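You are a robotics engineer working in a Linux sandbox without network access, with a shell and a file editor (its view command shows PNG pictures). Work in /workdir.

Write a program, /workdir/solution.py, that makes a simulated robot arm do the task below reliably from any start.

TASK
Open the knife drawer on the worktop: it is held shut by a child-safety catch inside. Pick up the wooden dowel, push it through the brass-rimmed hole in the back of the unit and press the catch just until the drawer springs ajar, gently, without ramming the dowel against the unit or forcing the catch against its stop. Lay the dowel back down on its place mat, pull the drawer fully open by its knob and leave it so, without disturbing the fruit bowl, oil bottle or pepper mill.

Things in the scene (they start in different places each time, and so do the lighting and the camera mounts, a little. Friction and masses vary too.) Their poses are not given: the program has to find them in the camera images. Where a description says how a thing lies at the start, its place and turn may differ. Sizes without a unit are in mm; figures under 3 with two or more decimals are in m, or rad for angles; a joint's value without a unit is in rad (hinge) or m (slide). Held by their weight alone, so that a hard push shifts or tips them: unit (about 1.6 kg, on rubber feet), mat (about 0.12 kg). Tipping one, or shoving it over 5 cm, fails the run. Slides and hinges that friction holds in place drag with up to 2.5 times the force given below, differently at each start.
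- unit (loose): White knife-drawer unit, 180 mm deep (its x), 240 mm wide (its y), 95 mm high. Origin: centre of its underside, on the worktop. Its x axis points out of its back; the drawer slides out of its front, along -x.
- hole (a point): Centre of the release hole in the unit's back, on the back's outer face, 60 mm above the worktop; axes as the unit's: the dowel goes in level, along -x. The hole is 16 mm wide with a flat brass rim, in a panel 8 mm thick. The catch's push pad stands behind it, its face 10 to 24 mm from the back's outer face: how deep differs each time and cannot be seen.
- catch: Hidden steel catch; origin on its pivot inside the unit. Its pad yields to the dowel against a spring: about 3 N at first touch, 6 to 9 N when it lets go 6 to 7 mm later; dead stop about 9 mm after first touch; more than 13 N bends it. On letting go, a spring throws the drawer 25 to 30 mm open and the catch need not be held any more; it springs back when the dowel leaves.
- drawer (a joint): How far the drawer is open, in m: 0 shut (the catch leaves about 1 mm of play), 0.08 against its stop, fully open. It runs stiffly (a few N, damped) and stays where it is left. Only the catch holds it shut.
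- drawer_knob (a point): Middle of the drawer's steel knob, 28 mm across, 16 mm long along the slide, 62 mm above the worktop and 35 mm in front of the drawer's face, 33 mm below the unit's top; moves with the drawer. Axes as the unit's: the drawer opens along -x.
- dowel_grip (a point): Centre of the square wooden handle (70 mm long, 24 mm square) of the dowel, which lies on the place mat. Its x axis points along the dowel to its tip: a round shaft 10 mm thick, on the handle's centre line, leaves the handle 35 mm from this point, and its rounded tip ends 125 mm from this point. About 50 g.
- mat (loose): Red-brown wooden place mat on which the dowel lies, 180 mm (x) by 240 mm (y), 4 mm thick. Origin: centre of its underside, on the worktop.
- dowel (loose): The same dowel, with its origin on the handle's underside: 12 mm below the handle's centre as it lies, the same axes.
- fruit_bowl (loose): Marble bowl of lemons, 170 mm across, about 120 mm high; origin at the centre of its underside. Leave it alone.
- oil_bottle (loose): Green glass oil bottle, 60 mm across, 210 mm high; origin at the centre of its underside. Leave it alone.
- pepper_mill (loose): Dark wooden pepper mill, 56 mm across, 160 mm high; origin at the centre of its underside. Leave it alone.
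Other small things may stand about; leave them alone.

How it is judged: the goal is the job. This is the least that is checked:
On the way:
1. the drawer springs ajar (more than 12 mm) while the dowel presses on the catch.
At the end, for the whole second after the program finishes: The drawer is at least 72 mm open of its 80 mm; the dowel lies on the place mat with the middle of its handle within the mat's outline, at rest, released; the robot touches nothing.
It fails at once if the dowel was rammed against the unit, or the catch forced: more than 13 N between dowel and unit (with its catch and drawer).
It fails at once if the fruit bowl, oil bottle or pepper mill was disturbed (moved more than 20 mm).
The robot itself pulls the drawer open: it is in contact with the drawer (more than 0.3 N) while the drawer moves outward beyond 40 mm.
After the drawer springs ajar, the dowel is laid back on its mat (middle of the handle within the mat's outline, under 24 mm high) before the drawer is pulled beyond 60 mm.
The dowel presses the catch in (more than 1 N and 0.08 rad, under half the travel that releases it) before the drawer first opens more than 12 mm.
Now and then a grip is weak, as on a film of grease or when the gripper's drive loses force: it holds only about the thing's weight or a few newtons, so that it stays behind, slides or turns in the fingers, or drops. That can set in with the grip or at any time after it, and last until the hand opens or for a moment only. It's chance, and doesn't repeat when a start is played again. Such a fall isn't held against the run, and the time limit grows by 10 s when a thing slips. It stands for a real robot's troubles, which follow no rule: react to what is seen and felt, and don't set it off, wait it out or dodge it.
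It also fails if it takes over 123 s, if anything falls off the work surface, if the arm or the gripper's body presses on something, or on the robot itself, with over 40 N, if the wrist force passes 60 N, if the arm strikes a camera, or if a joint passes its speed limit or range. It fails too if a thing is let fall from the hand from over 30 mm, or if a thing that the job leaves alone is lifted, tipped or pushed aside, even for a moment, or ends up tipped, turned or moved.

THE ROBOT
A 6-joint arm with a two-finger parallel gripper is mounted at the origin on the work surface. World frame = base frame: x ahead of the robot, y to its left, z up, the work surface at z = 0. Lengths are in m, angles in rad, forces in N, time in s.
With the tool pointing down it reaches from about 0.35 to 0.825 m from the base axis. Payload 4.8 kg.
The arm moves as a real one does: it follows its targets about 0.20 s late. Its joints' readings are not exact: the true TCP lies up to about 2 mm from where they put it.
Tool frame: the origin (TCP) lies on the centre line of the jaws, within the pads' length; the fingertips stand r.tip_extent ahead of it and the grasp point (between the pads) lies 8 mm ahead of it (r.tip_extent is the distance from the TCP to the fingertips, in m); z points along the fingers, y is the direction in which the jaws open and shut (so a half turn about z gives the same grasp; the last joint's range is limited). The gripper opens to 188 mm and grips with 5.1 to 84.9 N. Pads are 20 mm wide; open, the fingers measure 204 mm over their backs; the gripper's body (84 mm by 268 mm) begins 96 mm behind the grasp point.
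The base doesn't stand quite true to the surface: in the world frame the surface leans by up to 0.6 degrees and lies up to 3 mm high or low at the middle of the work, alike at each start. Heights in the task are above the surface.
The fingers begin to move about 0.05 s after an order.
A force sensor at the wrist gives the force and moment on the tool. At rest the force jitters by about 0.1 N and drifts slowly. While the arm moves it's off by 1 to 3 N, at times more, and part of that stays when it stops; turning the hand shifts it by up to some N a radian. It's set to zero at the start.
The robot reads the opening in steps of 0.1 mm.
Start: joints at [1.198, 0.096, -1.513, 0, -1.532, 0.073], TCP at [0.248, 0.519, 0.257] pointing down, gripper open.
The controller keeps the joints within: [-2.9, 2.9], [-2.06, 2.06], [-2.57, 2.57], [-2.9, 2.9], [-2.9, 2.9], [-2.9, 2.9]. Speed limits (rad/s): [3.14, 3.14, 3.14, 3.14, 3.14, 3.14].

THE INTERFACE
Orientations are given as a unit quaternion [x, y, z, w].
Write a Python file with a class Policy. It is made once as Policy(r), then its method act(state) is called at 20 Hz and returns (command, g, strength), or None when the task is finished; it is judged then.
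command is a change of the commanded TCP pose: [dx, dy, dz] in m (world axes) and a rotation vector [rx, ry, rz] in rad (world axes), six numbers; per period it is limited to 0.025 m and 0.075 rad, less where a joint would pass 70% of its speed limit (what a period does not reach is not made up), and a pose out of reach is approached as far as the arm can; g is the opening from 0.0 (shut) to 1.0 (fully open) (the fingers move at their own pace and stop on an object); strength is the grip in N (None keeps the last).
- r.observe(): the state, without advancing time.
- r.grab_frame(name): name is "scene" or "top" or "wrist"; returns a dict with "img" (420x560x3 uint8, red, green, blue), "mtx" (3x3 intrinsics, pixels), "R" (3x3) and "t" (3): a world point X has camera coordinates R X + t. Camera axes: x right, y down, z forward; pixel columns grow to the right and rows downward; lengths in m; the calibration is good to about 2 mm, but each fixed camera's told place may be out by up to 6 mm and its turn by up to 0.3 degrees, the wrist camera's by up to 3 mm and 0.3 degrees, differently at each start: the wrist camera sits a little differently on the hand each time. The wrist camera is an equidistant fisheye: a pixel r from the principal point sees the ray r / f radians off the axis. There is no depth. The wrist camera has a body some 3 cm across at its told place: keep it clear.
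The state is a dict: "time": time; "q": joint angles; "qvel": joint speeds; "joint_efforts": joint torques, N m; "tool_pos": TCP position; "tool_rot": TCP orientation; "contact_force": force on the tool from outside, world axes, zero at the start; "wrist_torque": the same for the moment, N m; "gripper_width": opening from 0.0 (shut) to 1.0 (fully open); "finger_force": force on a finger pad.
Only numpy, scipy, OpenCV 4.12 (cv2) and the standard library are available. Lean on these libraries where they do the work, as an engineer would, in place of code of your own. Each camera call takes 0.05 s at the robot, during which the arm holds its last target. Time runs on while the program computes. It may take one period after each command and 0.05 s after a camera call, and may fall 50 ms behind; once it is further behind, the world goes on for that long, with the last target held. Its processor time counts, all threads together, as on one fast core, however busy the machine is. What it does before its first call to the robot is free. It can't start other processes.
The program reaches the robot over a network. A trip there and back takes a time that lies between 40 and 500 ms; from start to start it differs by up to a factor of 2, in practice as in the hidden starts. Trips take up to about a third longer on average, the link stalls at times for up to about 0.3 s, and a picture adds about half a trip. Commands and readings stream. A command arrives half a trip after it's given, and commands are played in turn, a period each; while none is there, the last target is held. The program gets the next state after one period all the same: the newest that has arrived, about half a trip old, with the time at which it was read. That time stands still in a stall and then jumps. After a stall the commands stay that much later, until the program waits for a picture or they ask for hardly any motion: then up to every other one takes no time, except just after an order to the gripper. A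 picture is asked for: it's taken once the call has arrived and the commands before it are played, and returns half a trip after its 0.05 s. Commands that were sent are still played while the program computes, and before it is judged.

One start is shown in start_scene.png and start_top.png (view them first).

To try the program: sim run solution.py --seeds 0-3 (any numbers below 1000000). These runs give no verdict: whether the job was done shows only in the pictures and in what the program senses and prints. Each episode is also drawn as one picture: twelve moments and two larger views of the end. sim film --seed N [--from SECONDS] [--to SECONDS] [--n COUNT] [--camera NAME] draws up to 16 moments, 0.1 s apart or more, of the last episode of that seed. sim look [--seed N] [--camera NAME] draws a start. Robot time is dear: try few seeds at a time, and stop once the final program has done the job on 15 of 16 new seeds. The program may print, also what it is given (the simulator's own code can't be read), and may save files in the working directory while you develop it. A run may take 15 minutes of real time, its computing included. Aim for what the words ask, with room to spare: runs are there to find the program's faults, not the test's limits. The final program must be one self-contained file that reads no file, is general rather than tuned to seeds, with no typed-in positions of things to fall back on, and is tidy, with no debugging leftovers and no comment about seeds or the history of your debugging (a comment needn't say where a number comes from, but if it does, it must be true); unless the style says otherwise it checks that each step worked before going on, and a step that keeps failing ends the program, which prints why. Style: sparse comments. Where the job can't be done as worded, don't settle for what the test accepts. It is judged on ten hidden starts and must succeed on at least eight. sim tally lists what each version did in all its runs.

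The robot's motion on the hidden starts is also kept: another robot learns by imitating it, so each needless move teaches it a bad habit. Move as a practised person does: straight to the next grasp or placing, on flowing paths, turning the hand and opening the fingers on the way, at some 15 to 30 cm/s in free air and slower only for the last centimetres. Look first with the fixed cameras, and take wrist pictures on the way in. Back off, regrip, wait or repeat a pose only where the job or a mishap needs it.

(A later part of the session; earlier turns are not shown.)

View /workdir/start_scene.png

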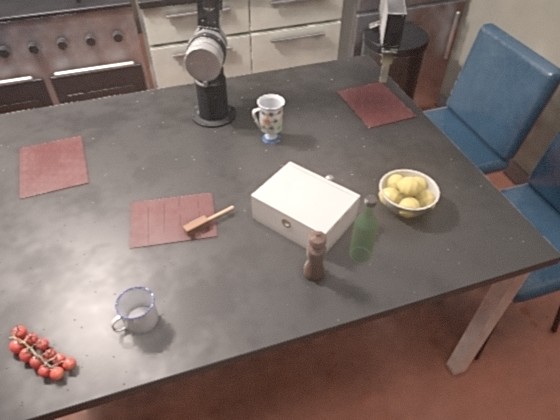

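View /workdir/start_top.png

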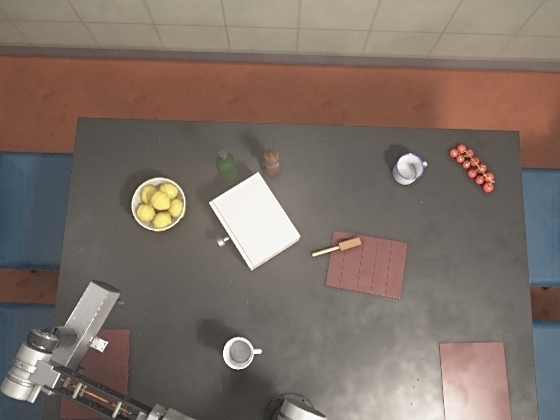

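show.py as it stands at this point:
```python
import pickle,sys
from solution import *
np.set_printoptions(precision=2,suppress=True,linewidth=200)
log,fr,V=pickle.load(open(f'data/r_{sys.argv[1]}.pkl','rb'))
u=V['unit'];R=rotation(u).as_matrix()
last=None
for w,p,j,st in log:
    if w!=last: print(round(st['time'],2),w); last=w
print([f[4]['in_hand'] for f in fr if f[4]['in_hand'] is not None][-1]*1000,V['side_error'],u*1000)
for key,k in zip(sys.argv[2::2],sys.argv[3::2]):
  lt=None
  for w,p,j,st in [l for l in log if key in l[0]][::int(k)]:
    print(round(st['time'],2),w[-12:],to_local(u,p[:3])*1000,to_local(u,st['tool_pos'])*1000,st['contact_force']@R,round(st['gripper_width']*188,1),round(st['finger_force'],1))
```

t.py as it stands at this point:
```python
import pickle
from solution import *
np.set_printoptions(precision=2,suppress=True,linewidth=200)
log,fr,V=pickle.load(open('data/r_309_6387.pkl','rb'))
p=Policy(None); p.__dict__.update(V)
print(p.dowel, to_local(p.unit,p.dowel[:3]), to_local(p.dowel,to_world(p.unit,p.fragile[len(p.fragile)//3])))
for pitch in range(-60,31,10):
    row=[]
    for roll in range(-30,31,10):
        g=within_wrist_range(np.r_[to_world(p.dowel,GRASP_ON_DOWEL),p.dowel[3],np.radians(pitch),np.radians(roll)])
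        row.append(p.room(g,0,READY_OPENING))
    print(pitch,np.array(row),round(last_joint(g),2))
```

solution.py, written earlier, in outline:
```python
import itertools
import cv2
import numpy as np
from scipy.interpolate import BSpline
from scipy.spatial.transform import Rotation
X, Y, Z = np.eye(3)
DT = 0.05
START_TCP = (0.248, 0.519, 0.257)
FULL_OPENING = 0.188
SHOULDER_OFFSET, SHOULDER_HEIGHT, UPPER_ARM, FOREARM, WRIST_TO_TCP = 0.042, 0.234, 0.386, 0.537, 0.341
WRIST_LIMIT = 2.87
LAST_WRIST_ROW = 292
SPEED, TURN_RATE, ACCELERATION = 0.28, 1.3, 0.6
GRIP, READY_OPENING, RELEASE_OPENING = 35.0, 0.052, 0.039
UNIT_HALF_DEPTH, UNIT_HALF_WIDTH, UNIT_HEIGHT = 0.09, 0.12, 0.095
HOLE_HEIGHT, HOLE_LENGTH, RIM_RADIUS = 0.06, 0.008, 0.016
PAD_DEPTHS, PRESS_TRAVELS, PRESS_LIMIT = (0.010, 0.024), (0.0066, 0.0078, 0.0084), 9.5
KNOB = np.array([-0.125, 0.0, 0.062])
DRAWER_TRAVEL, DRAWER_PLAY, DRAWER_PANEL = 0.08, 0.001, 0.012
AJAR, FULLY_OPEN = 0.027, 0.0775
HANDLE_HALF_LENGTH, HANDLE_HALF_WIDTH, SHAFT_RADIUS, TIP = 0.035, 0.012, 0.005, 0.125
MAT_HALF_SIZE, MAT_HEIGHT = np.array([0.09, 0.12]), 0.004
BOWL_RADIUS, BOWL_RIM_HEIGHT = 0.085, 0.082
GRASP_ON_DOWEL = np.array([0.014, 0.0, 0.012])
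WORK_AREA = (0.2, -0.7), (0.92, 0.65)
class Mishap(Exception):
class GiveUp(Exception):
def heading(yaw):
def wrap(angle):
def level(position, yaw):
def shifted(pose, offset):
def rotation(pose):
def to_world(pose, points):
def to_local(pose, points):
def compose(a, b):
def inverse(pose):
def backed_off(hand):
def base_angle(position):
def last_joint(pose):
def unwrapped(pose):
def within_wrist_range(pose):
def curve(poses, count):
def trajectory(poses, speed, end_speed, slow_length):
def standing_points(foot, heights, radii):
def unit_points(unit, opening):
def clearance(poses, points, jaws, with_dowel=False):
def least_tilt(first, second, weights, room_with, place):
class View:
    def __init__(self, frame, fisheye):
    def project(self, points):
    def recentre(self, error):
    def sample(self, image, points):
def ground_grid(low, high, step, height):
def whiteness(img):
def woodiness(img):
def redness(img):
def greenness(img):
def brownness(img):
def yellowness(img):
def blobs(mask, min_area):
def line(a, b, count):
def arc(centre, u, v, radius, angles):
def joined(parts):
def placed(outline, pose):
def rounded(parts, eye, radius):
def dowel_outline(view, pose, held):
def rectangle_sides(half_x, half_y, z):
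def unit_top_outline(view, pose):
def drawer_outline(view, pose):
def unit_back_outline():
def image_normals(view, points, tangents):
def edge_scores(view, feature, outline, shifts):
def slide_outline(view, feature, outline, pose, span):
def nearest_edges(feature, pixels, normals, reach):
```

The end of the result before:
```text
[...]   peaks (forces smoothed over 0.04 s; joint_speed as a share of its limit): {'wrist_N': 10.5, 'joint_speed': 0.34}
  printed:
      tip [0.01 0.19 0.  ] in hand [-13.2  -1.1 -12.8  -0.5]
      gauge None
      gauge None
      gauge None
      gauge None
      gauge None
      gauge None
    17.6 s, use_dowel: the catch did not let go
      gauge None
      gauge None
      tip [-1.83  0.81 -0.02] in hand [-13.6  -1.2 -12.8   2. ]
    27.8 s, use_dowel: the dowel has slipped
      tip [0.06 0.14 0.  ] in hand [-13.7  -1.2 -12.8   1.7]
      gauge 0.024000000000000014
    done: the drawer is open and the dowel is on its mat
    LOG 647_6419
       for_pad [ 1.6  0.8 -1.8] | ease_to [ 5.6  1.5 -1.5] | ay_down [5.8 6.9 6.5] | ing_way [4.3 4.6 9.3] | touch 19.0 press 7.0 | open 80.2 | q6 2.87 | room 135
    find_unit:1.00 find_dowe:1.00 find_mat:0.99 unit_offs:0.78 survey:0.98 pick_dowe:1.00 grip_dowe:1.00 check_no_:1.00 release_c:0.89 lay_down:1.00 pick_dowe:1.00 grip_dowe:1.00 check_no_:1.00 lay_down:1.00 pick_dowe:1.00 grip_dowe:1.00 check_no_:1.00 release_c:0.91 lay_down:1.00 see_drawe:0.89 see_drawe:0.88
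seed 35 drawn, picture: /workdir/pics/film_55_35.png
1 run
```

```bash
cd /workdir && python3 show.py 647_6419 release_catch/feel 6 release_catch/ease 2 grip_dowel 3 | cut -c1-150; python3 show.py 309_6387 pick_dowel 5 use_dowel/lay 5 | cut -c1-150 | sed -n 1,260p
```

```bash
cd /workdir && sim film --seed 34 --from 20 --to 36 --n 16
```

```text
0.0 survey
0.86 use_dowel/pick_dowel/go_above/travel/move
4.77 use_dowel/pick_dowel/move
6.1 use_dowel/pick_dowel/grip_dowel/grip/set_jaws/pause
6.59 use_dowel/release_catch/travel/move
8.78 use_dowel/release_catch/move
9.65 use_dowel/release_catch/feel_for_pad
14.09 use_dowel/release_catch/ease_to
16.04 recover_dowel/lay_down/move
18.64 recover_dowel/lay_down/travel/move
21.24 recover_dowel/lay_down/set_jaws/pause
21.59 use_dowel/pick_dowel/go_above/move
23.43 use_dowel/pick_dowel/move
24.62 use_dowel/pick_dowel/grip_dowel/grip/set_jaws/pause
25.09 use_dowel/release_catch/travel/move
27.37 recover_dowel/lay_down/travel/move
30.34 recover_dowel/lay_down/set_jaws/pause
30.72 use_dowel/pick_dowel/go_above/move
31.82 use_dowel/pick_dowel/move
33.02 use_dowel/pick_dowel/grip_dowel/grip/set_jaws/pause
33.52 use_dowel/release_catch/travel/move
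35.75 use_dowel/release_catch/move
36.6 use_dowel/release_catch/feel_for_pad
40.96 use_dowel/release_catch/ease_to
42.45 use_dowel/lay_down/move
43.92 use_dowel/lay_down/travel/move
45.91 use_dowel/lay_down/set_jaws/pause
46.26 open_drawer/go_above/travel/move
49.4 open_drawer/move
50.61 open_drawer/grip/set_jaws/pause
51.11 open_drawer/giving_way
53.35 open_drawer/pause
53.57 open_drawer/move
54.27 
[-13.59  -1.19 -12.81   2.76  -0.34  -0.01] -0.0011846299806861952 [ 509.23  -39.74   -0.78 5434.66   -8.43    0.16]
9.65 feel_for_pad [215.18  -1.02  72.53] [230.38  -1.25  90.82] [ 0.26 -0.27  0.05] 23.8 35.0
9.93 feel_for_pad [212.48  -1.02  72.53] [220.03  -1.86  73.02] [-0.36 -0.02 -1.22] 23.8 35.0
10.24 feel_for_pad [209.78  -1.02  72.54] [213.55  -1.76  72.75] [-0.01  0.1  -0.3 ] 23.8 35.0
10.54 feel_for_pad [207.08  -1.01  72.54] [211.42  -1.38  73.01] [-0.11  0.26 -0.65] 23.9 3.3
10.86 feel_for_pad [204.38  -1.01  72.54] [208.72  -1.26  73.02] [-0.28  0.07 -0.53] 23.9 0.9
11.13 feel_for_pad [201.68  -1.01  72.54] [206.25  -1.21  73.02] [ 0.14  0.48 -0.47] 23.9 0.9
11.44 feel_for_pad [198.98  -1.01  72.55] [203.5   -1.2   73.02] [ 0.04  0.11 -0.41] 23.9 0.9
11.74 feel_for_pad [196.28  -1.01  72.55] [200.79  -1.2   73.  ] [-0.08 -0.14 -0.51] 23.9 0.9
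12.04 feel_for_pad [193.58  -1.01  72.55] [198.09  -1.19  73.01] [ 0.34  0.4  -0.49] 23.9 0.9
12.35 feel_for_pad [190.88  -1.01  72.55] [195.31  -1.18  73.01] [ 0.02  0.18 -0.44] 23.9 0.9
12.65 feel_for_pad [188.18  -1.    72.55] [192.61  -1.18  73.02] [ 0.23  0.16 -0.3 ] 23.9 0.9
12.95 feel_for_pad [185.48  -1.    72.56] [190.03  -1.32  73.04] [ 0.38  0.45 -0.15] 23.9 0.9
13.24 feel_for_pad [182.78  -1.    72.56] [187.39  -1.3   73.05] [ 0.08  0.32 -0.45] 23.9 0.9
13.55 feel_for_pad [180.08  -1.    72.56] [184.61  -1.29  73.06] [ 0.2   0.19 -0.83] 23.9 0.9
13.85 feel_for_pad [177.38  -1.    72.56] [182.86  -0.68  73.1 ] [ 0.4   0.03 -0.38] 23.9 0.9
36.63 feel_for_pad [214.5   -1.16  72.81] [227.36  -1.44  90.47] [ 0.91 -0.18 -0.38] 23.8 35.0
36.96 feel_for_pad [211.8   -1.16  72.81] [215.95  -2.32  70.32] [-0.32  0.85 -1.8 ] 23.8 35.0
37.25 feel_for_pad [209.1   -1.16  72.81] [212.74  -1.81  72.47] [-0.12  0.31 -0.54] 23.8 35.0
37.55 feel_for_pad [206.4   -1.16  72.81] [210.75  -1.57  73.22] [-0.23  0.24 -0.62] 23.8 35.0
37.85 feel_for_pad [203.7   -1.16  72.81] [208.17  -1.45  73.29] [-0.29  0.23 -0.96] 23.8 35.0
38.16 feel_for_pad [201.    -1.16  72.81] [205.42  -1.44  73.29] [-0.09 -0.22 -0.6 ] 23.8 35.0
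38.45 feel_for_pad [198.3   -1.16  72.81] [202.8   -1.44  73.29] [ 0.01  0.15 -0.8 ] 23.8 35.0
38.76 feel_for_pad [195.6   -1.16  72.81] [200.02  -1.42  73.28] [-0.02  0.16 -0.51] 23.8 35.0
39.04 feel_for_pad [192.9   -1.16  72.81] [197.47  -1.43  73.28] [-0.19 -0.02 -0.61] 23.8 35.0
39.36 feel_for_pad [190.2   -1.16  72.81] [194.61  -1.41  73.28] [ 0.05  0.2  -0.92] 23.8 35.0
39.63 feel_for_pad [187.5   -1.16  72.81] [192.14  -1.42  73.29] [-0.33  0.39 -0.91] 23.8 35.0
39.93 feel_for_pad [184.8   -1.16  72.81] [189.44  -1.42  73.28] [ 0.04  0.67 -0.55] 23.8 35.0
40.25 feel_for_pad [182.1   -1.16  72.81] [186.58  -1.39  73.29] [ 0.26  0.09 -0.83] 23.8 35.0
40.55 feel_for_pad [179.4   -1.16  72.81] [183.87  -1.39  73.29] [-0.23  0.47 -0.66] 23.8 35.0
40.86 feel_for_pad [176.7   -1.16  72.81] [182.44  -0.48  73.33] [ 0.68  0.19 -0.78] 23.8 35.0
14.09 atch/ease_to [175.59  -1.    72.57] [182.03  -0.01  73.3 ] [ 1.87  0.31 -0.77] 23.9 0.8
14.2 atch/ease_to [175.19  -1.    72.57] [180.92  -1.1   73.28] [ 1.5   0.27 -0.82] 23.9 1.5
14.3 atch/ease_to [174.79  -1.    72.57] [180.81  -2.38  73.41] [ 2.68  1.18 -0.98] 24.1 2.8
14.41 atch/ease_to [174.39  -1.    72.57] [180.51  -4.2   73.38] [ 4.75 -0.45 -0.6 ] 24.1 1.9
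14.47 atch/ease_to [174.26  -1.    72.57] [178.24  -3.66  73.11] [ 1.16 -0.71 -0.81] 23.9 1.0
14.47 atch/ease_to [174.05  -1.    72.57] [178.24  -3.66  73.11] [ 1.16 -0.71 -0.81] 23.9 1.0
14.7 atch/ease_to [173.96  -1.    72.57] [175.34  -2.06  72.97] [ 0.82 -0.12 -0.52] 23.9 1.0
15.65 atch/ease_to [173.79  -1.    72.57] [174.69  -1.8   73.17] [ 4.16 -0.46 -0.39] 24.1 2.7
15.74 atch/ease_to [173.62  -1.    72.57] [174.69  -1.82  73.15] [ 4.28 -0.54 -0.32] 24.1 2.7
15.84 atch/ease_to [173.45  -1.    72.57] [174.71  -1.8   73.17] [ 4.34 -0.53 -0.22] 24.1 2.7
15.93 atch/ease_to [173.28  -1.    72.57] [174.68  -1.81  73.13] [ 4.31 -0.37 -0.23] 24.1 2.8
40.96 atch/ease_to [176.05  -1.16  72.81] [182.18  -0.18  73.45] [ 1.79  0.54 -0.92] 23.8 35.0
41.05 atch/ease_to [175.65  -1.16  72.81] [182.08  -1.18  73.64] [ 2.48  0.55 -1.52] 23.8 35.0
41.14 atch/ease_to [175.25  -1.16  72.81] [182.23  -3.44  73.53] [ 1.77  1.   -0.82] 23.8 35.0
41.25 atch/ease_to [174.85  -1.16  72.81] [181.33  -3.64  73.7 ] [ 4.41  0.08 -1.19] 23.8 35.0
41.34 atch/ease_to [174.45  -1.16  72.81] [180.23  -3.15  73.81] [ 5.11  0.15 -1.24] 23.8 35.0
41.45 atch/ease_to [174.08  -1.16  72.81] [179.3   -3.09  73.94] [ 4.98  0.07 -0.66] 23.8 35.0
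41.55 atch/ease_to [173.79  -1.16  72.81] [178.55  -2.98  73.91] [ 5.01 -0.08 -0.66] 23.8 35.0
41.65 atch/ease_to [173.56  -1.16  72.81] [178.04  -2.95  73.92] [ 4.97  0.26 -0.75] 23.8 35.0
41.76 atch/ease_to [173.36  -1.16  72.81] [177.69  -3.13  73.97] [ 5.26  0.15 -0.85] 23.8 35.0
41.83 atch/ease_to [173.19  -1.16  72.81] [177.35  -3.15  73.97] [ 5.39  0.25 -1.01] 23.8 35.0
41.95 atch/ease_to [173.02  -1.16  72.81] [176.94  -3.2   73.99] [ 5.38  0.24 -1.15] 23.8 35.0
42.05 atch/ease_to [172.85  -1.16  72.81] [176.64  -3.26  73.99] [ 5.39  0.09 -1.34] 23.8 35.0
42.15 atch/ease_to [172.68  -1.16  72.81] [176.31  -3.28  74.02] [ 4.26  0.06 -0.92] 23.8 35.0
42.25 atch/ease_to [172.51  -1.16  72.81] [176.14  -3.27  74.05] [ 5.28  0.25 -1.02] 23.8 35.0
42.35 atch/ease_to [172.34  -1.16  72.81] [175.94  -3.29  74.06] [ 5.56  0.38 -0.92] 23.8 35.0
6.1 t_jaws/pause [ 224.88 -277.4    25.3 ] [ 227.93 -279.37   56.57] [-0.39 -0.2  -0.5 ] 52.0 0.0
6.24 t_jaws/pause [ 224.88 -277.4    25.3 ] [ 225.92 -278.32   41.26] [-0.03  0.88  0.1 ] 52.0 0.0
6.38 t_jaws/pause [ 224.88 -277.4    25.3 ] [ 225.38 -277.79   31.8 ] [ 0.11 -0.09 -0.55] 52.0 0.0
6.55 t_jaws/pause [ 224.88 -277.4    25.3 ] [ 225.14 -277.61   26.95] [0.1  0.28 0.23] 52.0 0.0
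24.7 t_jaws/pause [ 335.52 -262.72   24.46] [ 337.22 -265.13   46.41] [-0.48  0.35 -0.46] 52.0 0.0
24.88 t_jaws/pause [ 335.52 -262.72   24.46] [ 336.09 -264.02   33.14] [-0.19  0.47 -0.33] 52.0 0.0
25.02 t_jaws/pause [ 335.52 -262.72   24.46] [ 335.61 -263.35   27.01] [-0.05  0.67 -0.49] 52.0 0.0
33.08 t_jaws/pause [ 328.69 -262.33   24.6 ] [ 330.61 -264.61   48.03] [-0.86  0.13 -0.95] 52.0 0.0
33.22 t_jaws/pause [ 328.69 -262.33   24.6 ] [ 329.26 -263.72   36.02] [ 0.01  0.15 -0.46] 52.0 0.0
33.38 t_jaws/pause [ 328.69 -262.33   24.6 ] [ 328.72 -262.92   27.75] [-0.18  0.21 -0.22] 52.0 0.0
0.0 survey
1.0 use_dowel/pick_dowel/go_above/travel/move
5.22 use_dowel/pick_dowel/move
6.5 use_dowel/pick_dowel/turn_dowel_into_range/set_jaws/pause
7.0 use_dowel/pick_dowel/turn_dowel_into_range/move
7.49 use_dowel/pick_dowel/turn_dowel_into_range/set_jaws/pause
7.85 use_dowel/pick_dowel/move
8.66 use_dowel/pick_dowel/grip_dowel/grip/set_jaws/pause
9.18 use_dowel/release_catch/travel/move
14.72 use_dowel/release_catch/move
15.61 use_dowel/release_catch/feel_for_pad
19.76 use_dowel/release_catch/ease_to
20.22 recover_dowel/seek_dowel/move
21.9 use_dowel/pick_dowel/go_above/travel/move
24.52 recover_dowel/seek_dowel/move
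26.26 use_dowel/pick_dowel/go_above/move
27.91 use_dowel/pick_dowel/move
29.25 use_dowel/pick_dowel/grip_dowel/grip/set_jaws/pause
29.77 use_dowel/lay_down/move
31.18 use_dowel/lay_down/travel/move
34.27 use_dowel/lay_down/set_jaws/pause
34.62 use_dowel/pick_dowel/go_above/move
36.08 use_dowel/pick_dowel/move
37.35 use_dowel/pick_dowel/turn_dowel_into_range/set_jaws/pause
37.85 use_dowel/pick_dowel/turn_dowel_into_range/move
38.38 use_dowel/pick_dowel/turn_dowel_into_range/set_jaws/pause
38.74 use_dowel/pick_dowel/move
39.56 use_dowel/pick_dowel/grip_dowel/grip/set_jaws/pause
40.08 use_dowel/release_catch/travel/move
42.76 use_dowel/release_catch/move
43.67 use_dowel/release_catch/feel_for_pad
47.89 use_dowel/release_catch/ease_to
49.15 use_dowel/lay_down/move
50.58 use_dowel/lay_down/travel/move
52.96 use_dowel/lay_down/set_jaws/pause
53.32 open_drawer/go_above/travel/move
57.06 open_drawer/move
58.44 open_drawer/grip/set_jaws/pause
58.95 open_drawer/giving_way
61.26 open_drawer/pause
61.45 open_drawer/move
62.15 
[-14.66   0.25 -11.66  -0.19   0.93  -0.01] 0.00028756628214727685 [ 507.31  109.76    2.62 5380.42   -6.54    7.14]
1.0 /travel/move [-479.38   51.4   257.05] [-481.89   52.2   254.58] [ 0.1   0.05 -0.13] 187.9 0.0
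1.27 /travel/move [-454.51   40.4   253.8 ] [-481.9    52.19  254.57] [-0.01  0.16  0.02] 187.9 0.0
1.52 /travel/move [-397.99   15.4   246.43] [-481.46   51.95  255.5 ] [-0.67  0.99 -0.23] 156.0 0.0
1.74 /travel/move [-334.73  -12.57  238.18] [-462.97   41.84  255.08] [-0.96  0.98 -0.71] 101.8 0.0
2.02 /travel/move [-271.47  -40.55  229.92] [-406.26   17.77  248.71] [-1.44 -1.79  0.23] 53.0 0.0
2.23 /travel/move [-208.2   -68.53  221.67] [-351.88   -5.59  242.11] [-0.23  1.29  0.91] 52.0 0.0
2.52 /travel/move [-144.94  -96.51  213.41] [-281.87  -35.33  233.2 ] [0.54 0.59 1.15] 52.0 0.0
2.74 /travel/move [ -81.68 -124.49  205.16] [-224.89  -59.16  225.88] [ 0.02  1.39 -0.4 ] 52.0 0.0
3.0 /travel/move [ -18.41 -152.47  196.9 ] [-160.89  -86.82  217.61] [ 0.75 -0.42  0.08] 52.0 0.0
3.24 /travel/move [  44.85 -180.45  188.65] [ -99.86 -114.46  209.64] [-0.71  0.86 -1.  ] 52.0 0.0
3.52 /travel/move [ 108.1  -208.42  180.29] [ -30.06 -144.66  202.03] [ 0.09 -0.17  0.72] 52.0 0.0
3.76 /travel/move [ 171.31 -236.38  171.58] [  29.77 -173.48  191.16] [1.21 1.44 0.24] 52.0 0.0
4.01 /travel/move [ 234.44 -264.31  162.19] [  92.9  -200.91  183.02] [ 0.44  0.87 -0.85] 52.0 0.0
4.27 /travel/move [ 297.4  -292.18  151.64] [ 158.22 -229.28  174.36] [ 0.76 -0.58 -0.56] 52.0 0.0
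4.52 /travel/move [ 360.03 -319.93  138.98] [ 221.45 -256.77  165.28] [-0.83  1.02  0.65] 52.0 0.0
4.77 /travel/move [ 420.64 -346.82  121.71] [ 284.62 -284.24  155.09] [ 0.18  0.63 -0.03] 52.0 0.0
5.0 /travel/move [ 453.72 -361.61  101.61] [ 343.37 -309.8   143.79] [ 0.26 -0.01 -0.15] 52.0 0.0
5.73 k_dowel/move [ 454.67 -362.62   92.03] [ 454.38 -363.01   97.08] [ 0.23  0.32 -0.36] 52.0 0.0
6.0 k_dowel/move [ 445.49 -362.81   60.52] [ 455.77 -362.74   95.78] [0.13 0.22 0.13] 52.0 0.0
6.25 k_dowel/move [ 442.19 -362.98   34.78] [ 457.5  -362.83   93.93] [0.66 0.44 2.24] 52.0 0.0
6.5 t_jaws/pause [ 441.9  -363.04   25.76] [ 447.97 -364.59   65.23] [ 0.39  0.48 -0.85] 52.0 0.0
6.74 t_jaws/pause [ 441.9  -363.04   25.76] [ 442.78 -363.9    39.58] [-0.26  0.05 -0.05] 52.0 0.0
7.0 o_range/move [ 441.9  -363.04   25.93] [ 442.06 -363.35   27.64] [ 0.13  0.58 -0.61] 52.0 0.0
7.25 o_range/move [ 441.91 -363.03   27.51] [ 442.2  -363.24   26.58] [-0.05  0.07  0.58] 24.4 33.6
7.49 t_jaws/pause [ 441.9  -363.04   25.76] [ 442.22 -363.25   26.58] [-0.23  0.09  0.93] 24.4 33.6
7.75 t_jaws/pause [ 441.9  -363.04   25.76] [ 442.21 -363.23   26.58] [ 0.02 -0.14  0.69] 24.4 33.6
8.48 k_dowel/move [ 441.73 -363.37   25.76] [ 441.93 -363.29   26.28] [-0.15  0.36 -0.08] 52.0 0.0
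8.7 t_jaws/pause [ 441.64 -363.57   25.76] [ 441.93 -363.28   26.3 ] [-0.01  0.32  0.1 ] 52.0 0.0
8.96 t_jaws/pause [ 441.64 -363.57   25.76] [ 441.93 -363.29   26.28] [0.03 0.04 0.07] 52.0 0.0
23.35 /travel/move [179.01   0.08 145.95] [177.93  -0.39 146.68] [0.34 0.44 0.02] 80.0 0.0
23.61 /travel/move [190.48   3.8  143.1 ] [177.93  -0.4  146.67] [ 0.31  0.36 -0.02] 80.0 0.0
23.86 /travel/move [212.45  10.94 137.66] [175.86   3.32 146.48] [-2.81  2.46 -0.62] 52.8 0.0
24.12 /travel/move [235.24  18.32 127.37] [187.54   6.04 143.51] [-0.98 -0.25  0.68] 52.0 0.0
24.35 /travel/move [245.62  21.54  96.23] [209.35  14.31 137.41] [ 0.3  -0.02  0.22] 52.0 0.0
26.8 o_above/move [246.13  21.96 144.64] [244.03  24.11 146.39] [ 0.22  0.32 -0.87] 80.0 0.0
27.07 o_above/move [246.09  21.94 134.55] [245.84  22.16 146.02] [ 0.32  0.45 -0.44] 80.0 0.0
27.32 o_above/move [246.01  21.9  115.34] [243.26  21.31 146.43] [-0.54 -0.1   0.72] 52.8 0.0
27.57 o_above/move [245.94  21.86  97.38] [244.8   23.18 136.94] [-0.48  0.43  0.68] 52.0 0.0
27.82 o_above/move [245.91  21.85  89.6 ] [245.38  22.99 119.33] [-0.84  0.1   0.29] 52.0 0.0
28.56 k_dowel/move [242.99  21.18  78.32] [247.64  20.29  90.07] [-0.45  0.52 -0.11] 52.0 0.0
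28.82 k_dowel/move [226.47  20.34  43.59] [246.52  21.28  89.88] [-0.23  0.49  0.25] 52.0 0.0
29.07 k_dowel/move [213.72  20.98  28.93] [245.36  20.04  81.53] [ 0.18 -1.07  0.59] 52.0 0.0
29.31 t_jaws/pause [209.36  21.32  25.11] [231.51  20.79  53.62] [-0.66  0.99 -0.86] 52.0 0.0
29.55 t_jaws/pause [209.36  21.32  25.11] [212.35  24.04  30.4 ] [-1.12  1.48 -0.42] 52.0 0.0
35.17 o_above/move [ 462.74 -322.45   26.53] [ 463.79 -323.56   25.11] [-0.02 -0.93  9.85] 51.9 5.0
35.42 o_above/move [ 463.31 -321.98   60.15] [ 463.78 -323.59   25.11] [-0.07 -0.4   9.81] 52.0 5.0
35.66 o_above/move [ 465.72 -320.3    92.6 ] [ 463.68 -323.63   25.18] [2.21 0.29 8.79] 52.0 4.3
35.92 o_above/move [ 466.99 -319.45   95.27] [ 462.31 -323.69   50.02] [ 0.03  0.82 -0.87] 52.0 0.0
36.65 k_dowel/move [ 464.85 -318.77   88.7 ] [ 466.27 -318.63   93.57] [ 0.02 -0.39 -0.54] 52.0 0.0
36.84 k_dowel/move [ 456.39 -316.61   52.64] [ 466.76 -318.38   94.84] [ 0.02  0.14 -0.37] 52.0 0.0
37.15 k_dowel/move [ 454.5  -316.25   31.63] [ 464.61 -317.71   88.74] [ 0.45  0.14 -0.97] 52.0 0.0
37.4 t_jaws/pause [ 454.36 -316.26   25.52] [ 460.43 -316.1    72.14] [ 0.33  0.47 -0.93] 52.0 0.0
37.65 t_jaws/pause [ 454.36 -316.26   25.52] [ 455.21 -315.25   43.61] [ 1.08  0.24 -0.76] 52.0 0.0
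37.91 o_range/move [ 454.37 -316.26   26.04] [ 454.26 -315.26   28.29] [-0.21  0.22 -0.92] 50.2 0.0
38.15 o_range/move [ 454.37 -316.25   27.09] [ 454.41 -315.23   26.86] [-0.06  0.11  1.59] 24.5 33.3
38.38 t_jaws/pause [ 454.36 -316.26   25.52] [ 454.42 -315.23   26.85] [ 0.   -0.06  1.99] 24.5 33.4
38.64 t_jaws/pause [ 454.36 -316.26   25.52] [ 454.41 -315.22   26.85] [0.14 0.22 2.19] 24.5 33.4
39.38 k_dowel/move [ 454.13 -315.85   25.51] [ 453.72 -315.42   25.17] [ 0.03  0.27 -0.31] 52.0 0.0
39.63 t_jaws/pause [ 453.99 -315.61   25.51] [ 453.71 -315.41   25.18] [ 0.29  0.41 -0.15] 52.0 0.0
39.88 t_jaws/pause [ 453.99 -315.61   25.51] [ 453.61 -314.91   25.17] [ 0.36 -0.01  0.36] 52.0 0.0
29.77 ay_down/move [210.14  21.62  25.1 ] [209.63  21.29  24.89] [0.52 0.41 0.62] 52.0 0.3
30.51 ay_down/move [221.22  25.92  25.  ] [209.27  21.27  25.44] [-0.13  0.12 -0.91] 26.2 32.3
30.76 ay_down/move [232.52  30.31  24.89] [209.37  21.33  25.51] [-1.21 -0.66 -1.43] 26.2 32.3
31.02 ay_down/move [243.82  34.7   24.79] [219.01  25.83  26.73] [-0.61 -0.12 -0.65] 26.2 32.3
31.28 /travel/move [246.7   35.83  31.79] [230.95  29.61  25.49] [-0.4  -0.35 -0.34] 26.2 32.3
31.53 /travel/move [251.7   28.25  71.09] [242.23  33.78  25.13] [-0.13  0.42 -0.54] 26.2 32.3
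31.76 /travel/move [284.91 -26.49  89.37] [246.14  35.23  29.15] [-0.15  0.87 -0.49] 26.2 32.3
32.03 /travel/move [320.58 -85.58  92.24] [250.74  29.74  62.7 ] [-1.51  2.05 -0.45] 26.2 32.3
32.28 /travel/move [ 356.27 -144.73   92.78] [281.08 -17.63  89.17] [-1.82  0.7  -0.61] 26.2 32.3
32.53 /travel/move [ 391.94 -203.9    92.4 ] [315.87 -76.46  94.72] [-0.26 -1.46 -1.45] 26.2 32.3
32.78 /travel/move [ 427.36 -262.74   85.75] [ 351.31 -135.51   95.7 ] [-1.01  0.83 -0.62] 26.2 32.3
33.02 /travel/move [ 451.12 -302.45   67.95] [ 383.29 -188.68   95.37] [-0.06  0.87 -0.9 ] 26.2 32.3
33.28 /travel/move [ 457.22 -312.76   56.85] [ 420.29 -251.45   92.72] [ 0.98 -0.16 -0.31] 26.2 32.3
33.53 /travel/move [ 459.93 -317.41   48.6 ] [ 448.06 -301.22   74.95] [ 1.   -4.03 -1.01] 26.2 32.3
33.77 /travel/move [ 461.73 -320.55   39.43] [ 455.73 -311.     60.28] [ 0.22 -0.31 -1.54] 26.2 32.3
34.02 /travel/move [ 462.6  -322.17   29.75] [ 459.66 -314.69   51.78] [-0.63 -0.51  0.43] 25.9 32.4
34.27 t_jaws/pause [ 462.72 -322.48   23.35] [ 462.29 -317.25   43.87] [1.08 0.16 2.54] 23.8 34.7
34.51 t_jaws/pause [ 462.72 -322.48   23.35] [ 462.65 -320.28   33.6 ] [1.14 0.55 3.62] 23.7 35.0
49.78 ay_down/move [183.12  -0.77  71.65] [177.35   0.45  73.01] [ 5.79  0.86 -0.04] 23.8 35.0
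50.02 ay_down/move [195.47  -0.77  71.65] [177.33   0.46  73.01] [ 5.68  0.92 -0.08] 23.8 35.0
50.28 ay_down/move [207.82  -0.77  71.65] [180.23   0.6   73.19] [ 3.07  0.03 -0.33] 23.8 35.0
50.52 ay_down/move [218.35  -0.77  71.65] [187.34  -0.53  71.4 ] [-1.15 -0.24 -2.  ] 23.8 35.0
50.76 /travel/move [219.04  -1.4   91.06] [201.79   0.37  71.74] [-0.28 -0.61 -1.46] 23.8 35.0
51.02 /travel/move [246.37 -38.48 114.25] [215.9    0.48  72.17] [ 0.42  0.18 -0.91] 23.8 35.0
51.27 /travel/move [287.38 -94.71 113.47] [217.46  -1.43  81.38] [-0.19 -0.12 -2.12] 23.8 35.0
51.52 /travel/move [ 328.33 -150.89  109.54] [237.75 -25.2  110.25] [-1.04  1.3   0.51] 23.8 35.0
51.75 /travel/move [ 369.24 -207.03  104.88] [273.53 -73.72 114.63] [-0.5   0.53 -1.17] 23.8 35.0
52.02 /travel/move [ 409.85 -262.83   95.99] [ 313.46 -128.04  115.38] [ 1.77 -2.64  1.38] 23.8 35.0
52.29 /travel/move [ 446.06 -312.85   71.1 ] [ 348.61 -175.15  109.91] [ 0.48  0.12 -0.62] 23.8 35.0
52.53 /travel/move [ 457.93 -329.61   40.5 ] [ 388.05 -228.28  104.02] [-1.25 -0.59 -1.18] 23.8 35.0
52.78 /travel/move [ 458.87 -331.07   29.57] [ 426.86 -283.     88.56] [0.01 0.29 1.08] 23.8 35.0
53.02 t_jaws/pause [ 458.93 -331.22   25.1 ] [ 454.54 -321.89   57.7 ] [-0.12 -0.16 -1.22] 23.8 35.0
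53.27 t_jaws/pause [ 458.93 -331.22   25.1 ] [ 459.03 -328.32   37.82] [-0.07  0.24 -1.12] 23.8 35.0
```

```text
picture: /workdir/pics/part_1_34.png
```

View /workdir/pics/part_1_34.png

```bash
cd /workdir && cat > t.py <<'E'
import pickle
from solution import *
np.set_printoptions(precision=3,suppress=True,linewidth=200)
log,fr,V=pickle.load(open('data/r_309_6387.pkl','rb'))
ims=[]
for n,c,f,st,v in fr:
    print(n,c,round(st['time'],1),None if v['dowel'] is None else v['dowel'])
    if c=='wrist' and 21<st['time']<31:
        view=View(f,True); im=np.ascontiguousarray(f['img'][...,::-1])
        im=cv2.resize(im,None,fx=2,fy=2)
        d=[x for a,x,q in V['fits'] if a=='pick_dowel'][2]
        for p in view.project(placed(dowel_outline(view,d,False),d)[0]): cv2.circle(im,tuple((p*2).astype(int)),1,(0,255,0),-1)
        ims.append(im[100:640,360:800])
for a,x,q in V['fits']: print(a,x,round(q,2))
cv2.imwrite('o.png',np.hstack(ims))
E
python3 t.py
```

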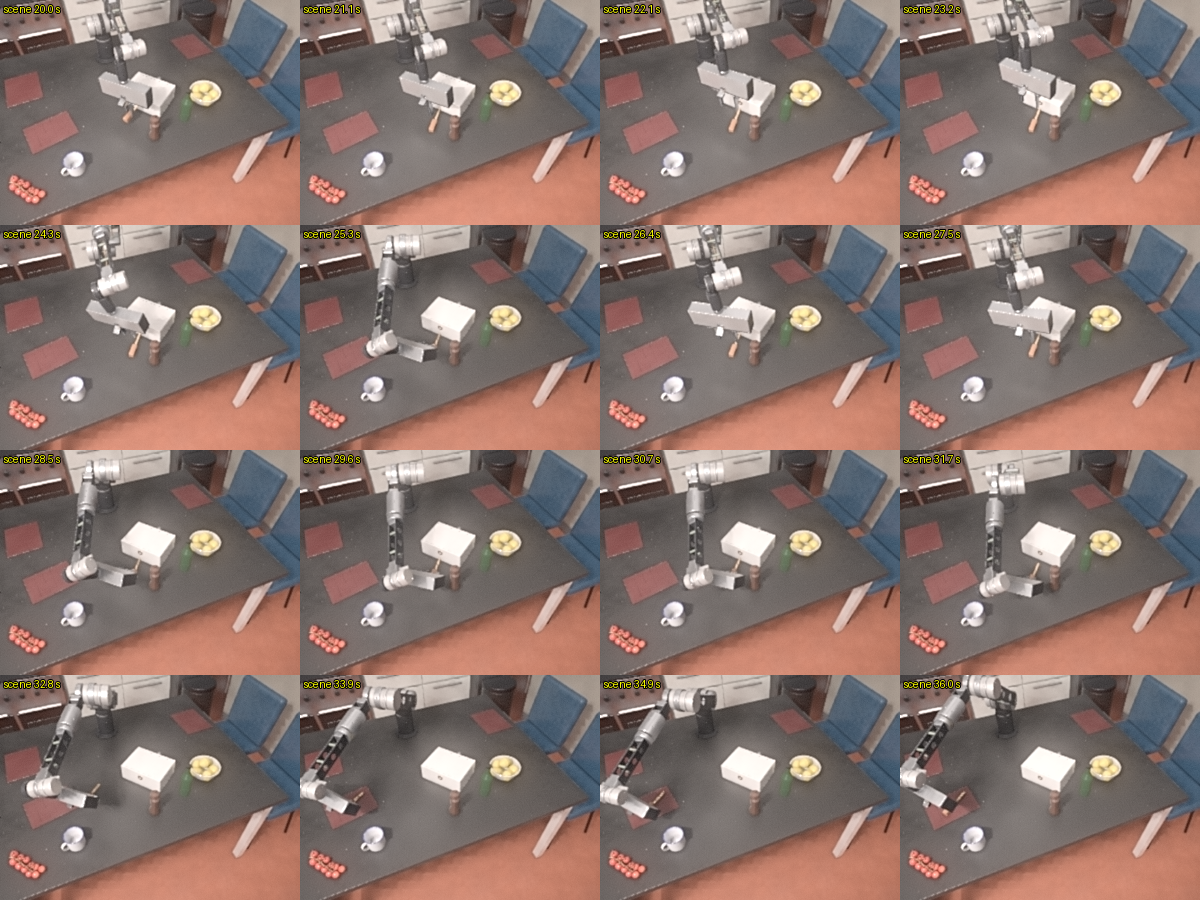

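```text
survey top 0.3 None
survey scene 0.8 None
pick_dowel wrist 5.7 [ 0.506 -0.474  0.016  2.634  0.     0.   ]
turn_dowel_into_range wrist 8.3 [ 0.508 -0.469  0.017  2.65   0.     0.   ]
grip wrist 9.7 [ 0.509 -0.467  0.017 -3.463  0.     0.   ]
release_catch wrist 15.2 [ 0.509 -0.467  0.017 -3.463  0.     0.   ]
read_drawer top 20.7 [ 0.509 -0.467  0.017 -3.463  0.     0.   ]
read_drawer scene 21.2 [ 0.509 -0.467  0.017 -3.463  0.     0.   ]
seek_dowel wrist 22.4 [ 0.509 -0.467  0.017 -3.463  0.     0.   ]
read_drawer scene 22.9 [ 0.66  -0.038  0.025  2.496 -0.3    0.   ]
read_drawer top 23.3 [ 0.66  -0.038  0.025  2.496 -0.3    0.   ]
pick_dowel wrist 25.1 [ 0.66  -0.038  0.025  2.496 -0.3    0.   ]
seek_dowel wrist 26.7 [ 0.66  -0.038  0.025  2.496 -0.3    0.   ]
pick_dowel wrist 28.4 [ 0.661 -0.038  0.025  2.496 -0.3    0.   ]
grip wrist 30.3 [ 0.66  -0.04   0.017  2.609 -0.3    0.   ]
lay_down wrist 35.1 [ 0.547 -0.459  0.017  2.609  0.     0.   ]
pick_dowel wrist 36.5 [ 0.546 -0.456  0.017  2.318  0.     0.   ]
turn_dowel_into_range wrist 39.2 [ 0.55  -0.453  0.017  2.337  0.     0.   ]
grip wrist 40.6 [ 0.548 -0.454  0.017  2.137  0.     0.   ]
release_catch wrist 43.2 [ 0.548 -0.454  0.017  2.137  0.     0.   ]
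read_drawer top 49.6 [ 0.548 -0.454  0.017  2.137  0.     0.   ]
lay_down wrist 53.8 [ 0.54  -0.467  0.017  2.239  0.     0.   ]
see_drawer wrist 57.6 [ 0.543 -0.468  0.017  2.22   0.     0.   ]
grip wrist 59.5 [ 0.543 -0.468  0.017  2.22   0.     0.   ]
see_drawer wrist 62.7 [ 0.543 -0.468  0.017  2.22   0.     0.   ]
find_unit [0.506 0.108 0.    5.377 0.    0.   ] 1.0
find_dowel [ 0.506 -0.474  0.016  2.634  0.     0.   ] 0.96
find_mat [ 0.519 -0.449  0.004  0.199  0.     0.   ] 0.99
unit_offset [0.503 0.11  0.    5.377 0.    0.   ] 0.61
survey [0.621 0.401 0.    0.    0.    0.   ] 1.0
pick_dowel [ 0.508 -0.469  0.017  2.65   0.     0.   ] 1.0
turn_dowel_into_range [ 0.512 -0.465  0.017 -3.683  0.     0.   ] 0.0
turn_dowel_into_range [ 0.509 -0.467  0.017 -3.463  0.     0.   ] 1.0
turn_dowel_into_range [ 0.509 -0.467  0.017 -3.463  0.     0.   ] 1.0
turn_dowel_into_range [ 0.509 -0.467  0.017 -3.462  0.     0.   ] 1.0
turn_dowel_into_range [ 0.509 -0.466  0.017 -3.462  0.     0.   ] 1.0
turn_dowel_into_range [ 0.508 -0.466  0.017 -3.186  0.     0.   ] 0.02
turn_dowel_into_range [ 0.512 -0.465  0.017 -3.083  0.     0.   ] 0.0
grip_dowel [ 0.509 -0.467  0.017 -3.463  0.     0.   ] 1.0
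check_no_slip [ 0.652 -0.081  0.095  2.192  0.    -0.085] 1.0
release_catch [ 0.507  0.11   0.003  5.381 -0.006  0.005] 1.0
find_dowel [ 0.66  -0.038  0.016  2.496  0.     0.   ] 0.96
pick_dowel [ 0.653 -0.034  0.016  2.612 -0.3    0.   ] 0.42
find_dowel [ 0.661 -0.038  0.016  2.496  0.     0.   ] 1.0
pick_dowel [ 0.66  -0.04   0.017  2.609 -0.3    0.   ] 0.59
grip_dowel [ 0.659 -0.042  0.017  2.615 -0.3    0.   ] 0.33
lay_down [ 0.546 -0.456  0.017  2.318  0.     0.   ] 1.0
pick_dowel [ 0.55  -0.453  0.017  2.337  0.     0.   ] 1.0
turn_dowel_into_range [ 0.547 -0.457  0.017  1.75   0.     0.   ] 0.0
turn_dowel_into_range [ 0.548 -0.452  0.017  1.85   0.     0.   ] 0.0
turn_dowel_into_range [ 0.548 -0.454  0.017  2.137  0.     0.   ] 1.0
turn_dowel_into_range [ 0.548 -0.454  0.017  2.137  0.     0.   ] 1.0
turn_dowel_into_range [ 0.548 -0.454  0.017  2.138  0.     0.   ] 1.0
turn_dowel_into_range [ 0.548 -0.454  0.017  2.138  0.     0.   ] 1.0
turn_dowel_into_range [ 0.546 -0.457  0.017  2.35   0.     0.   ] 0.0
grip_dowel [ 0.549 -0.454  0.017  2.134  0.     0.   ] 1.0
check_no_slip [ 0.655 -0.082  0.1    2.241  0.006 -0.092] 1.0
release_catch [ 0.507  0.11   0.003  5.38  -0.007  0.007] 0.99
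lay_down [ 0.543 -0.468  0.017  2.22   0.     0.   ] 1.0
see_drawer [ 0.493  0.132  0.003 -0.905 -0.007  0.007] 0.9
see_drawer [ 0.46   0.175  0.003 -0.906 -0.007  0.007] 0.85
```

View /workdir/o.png

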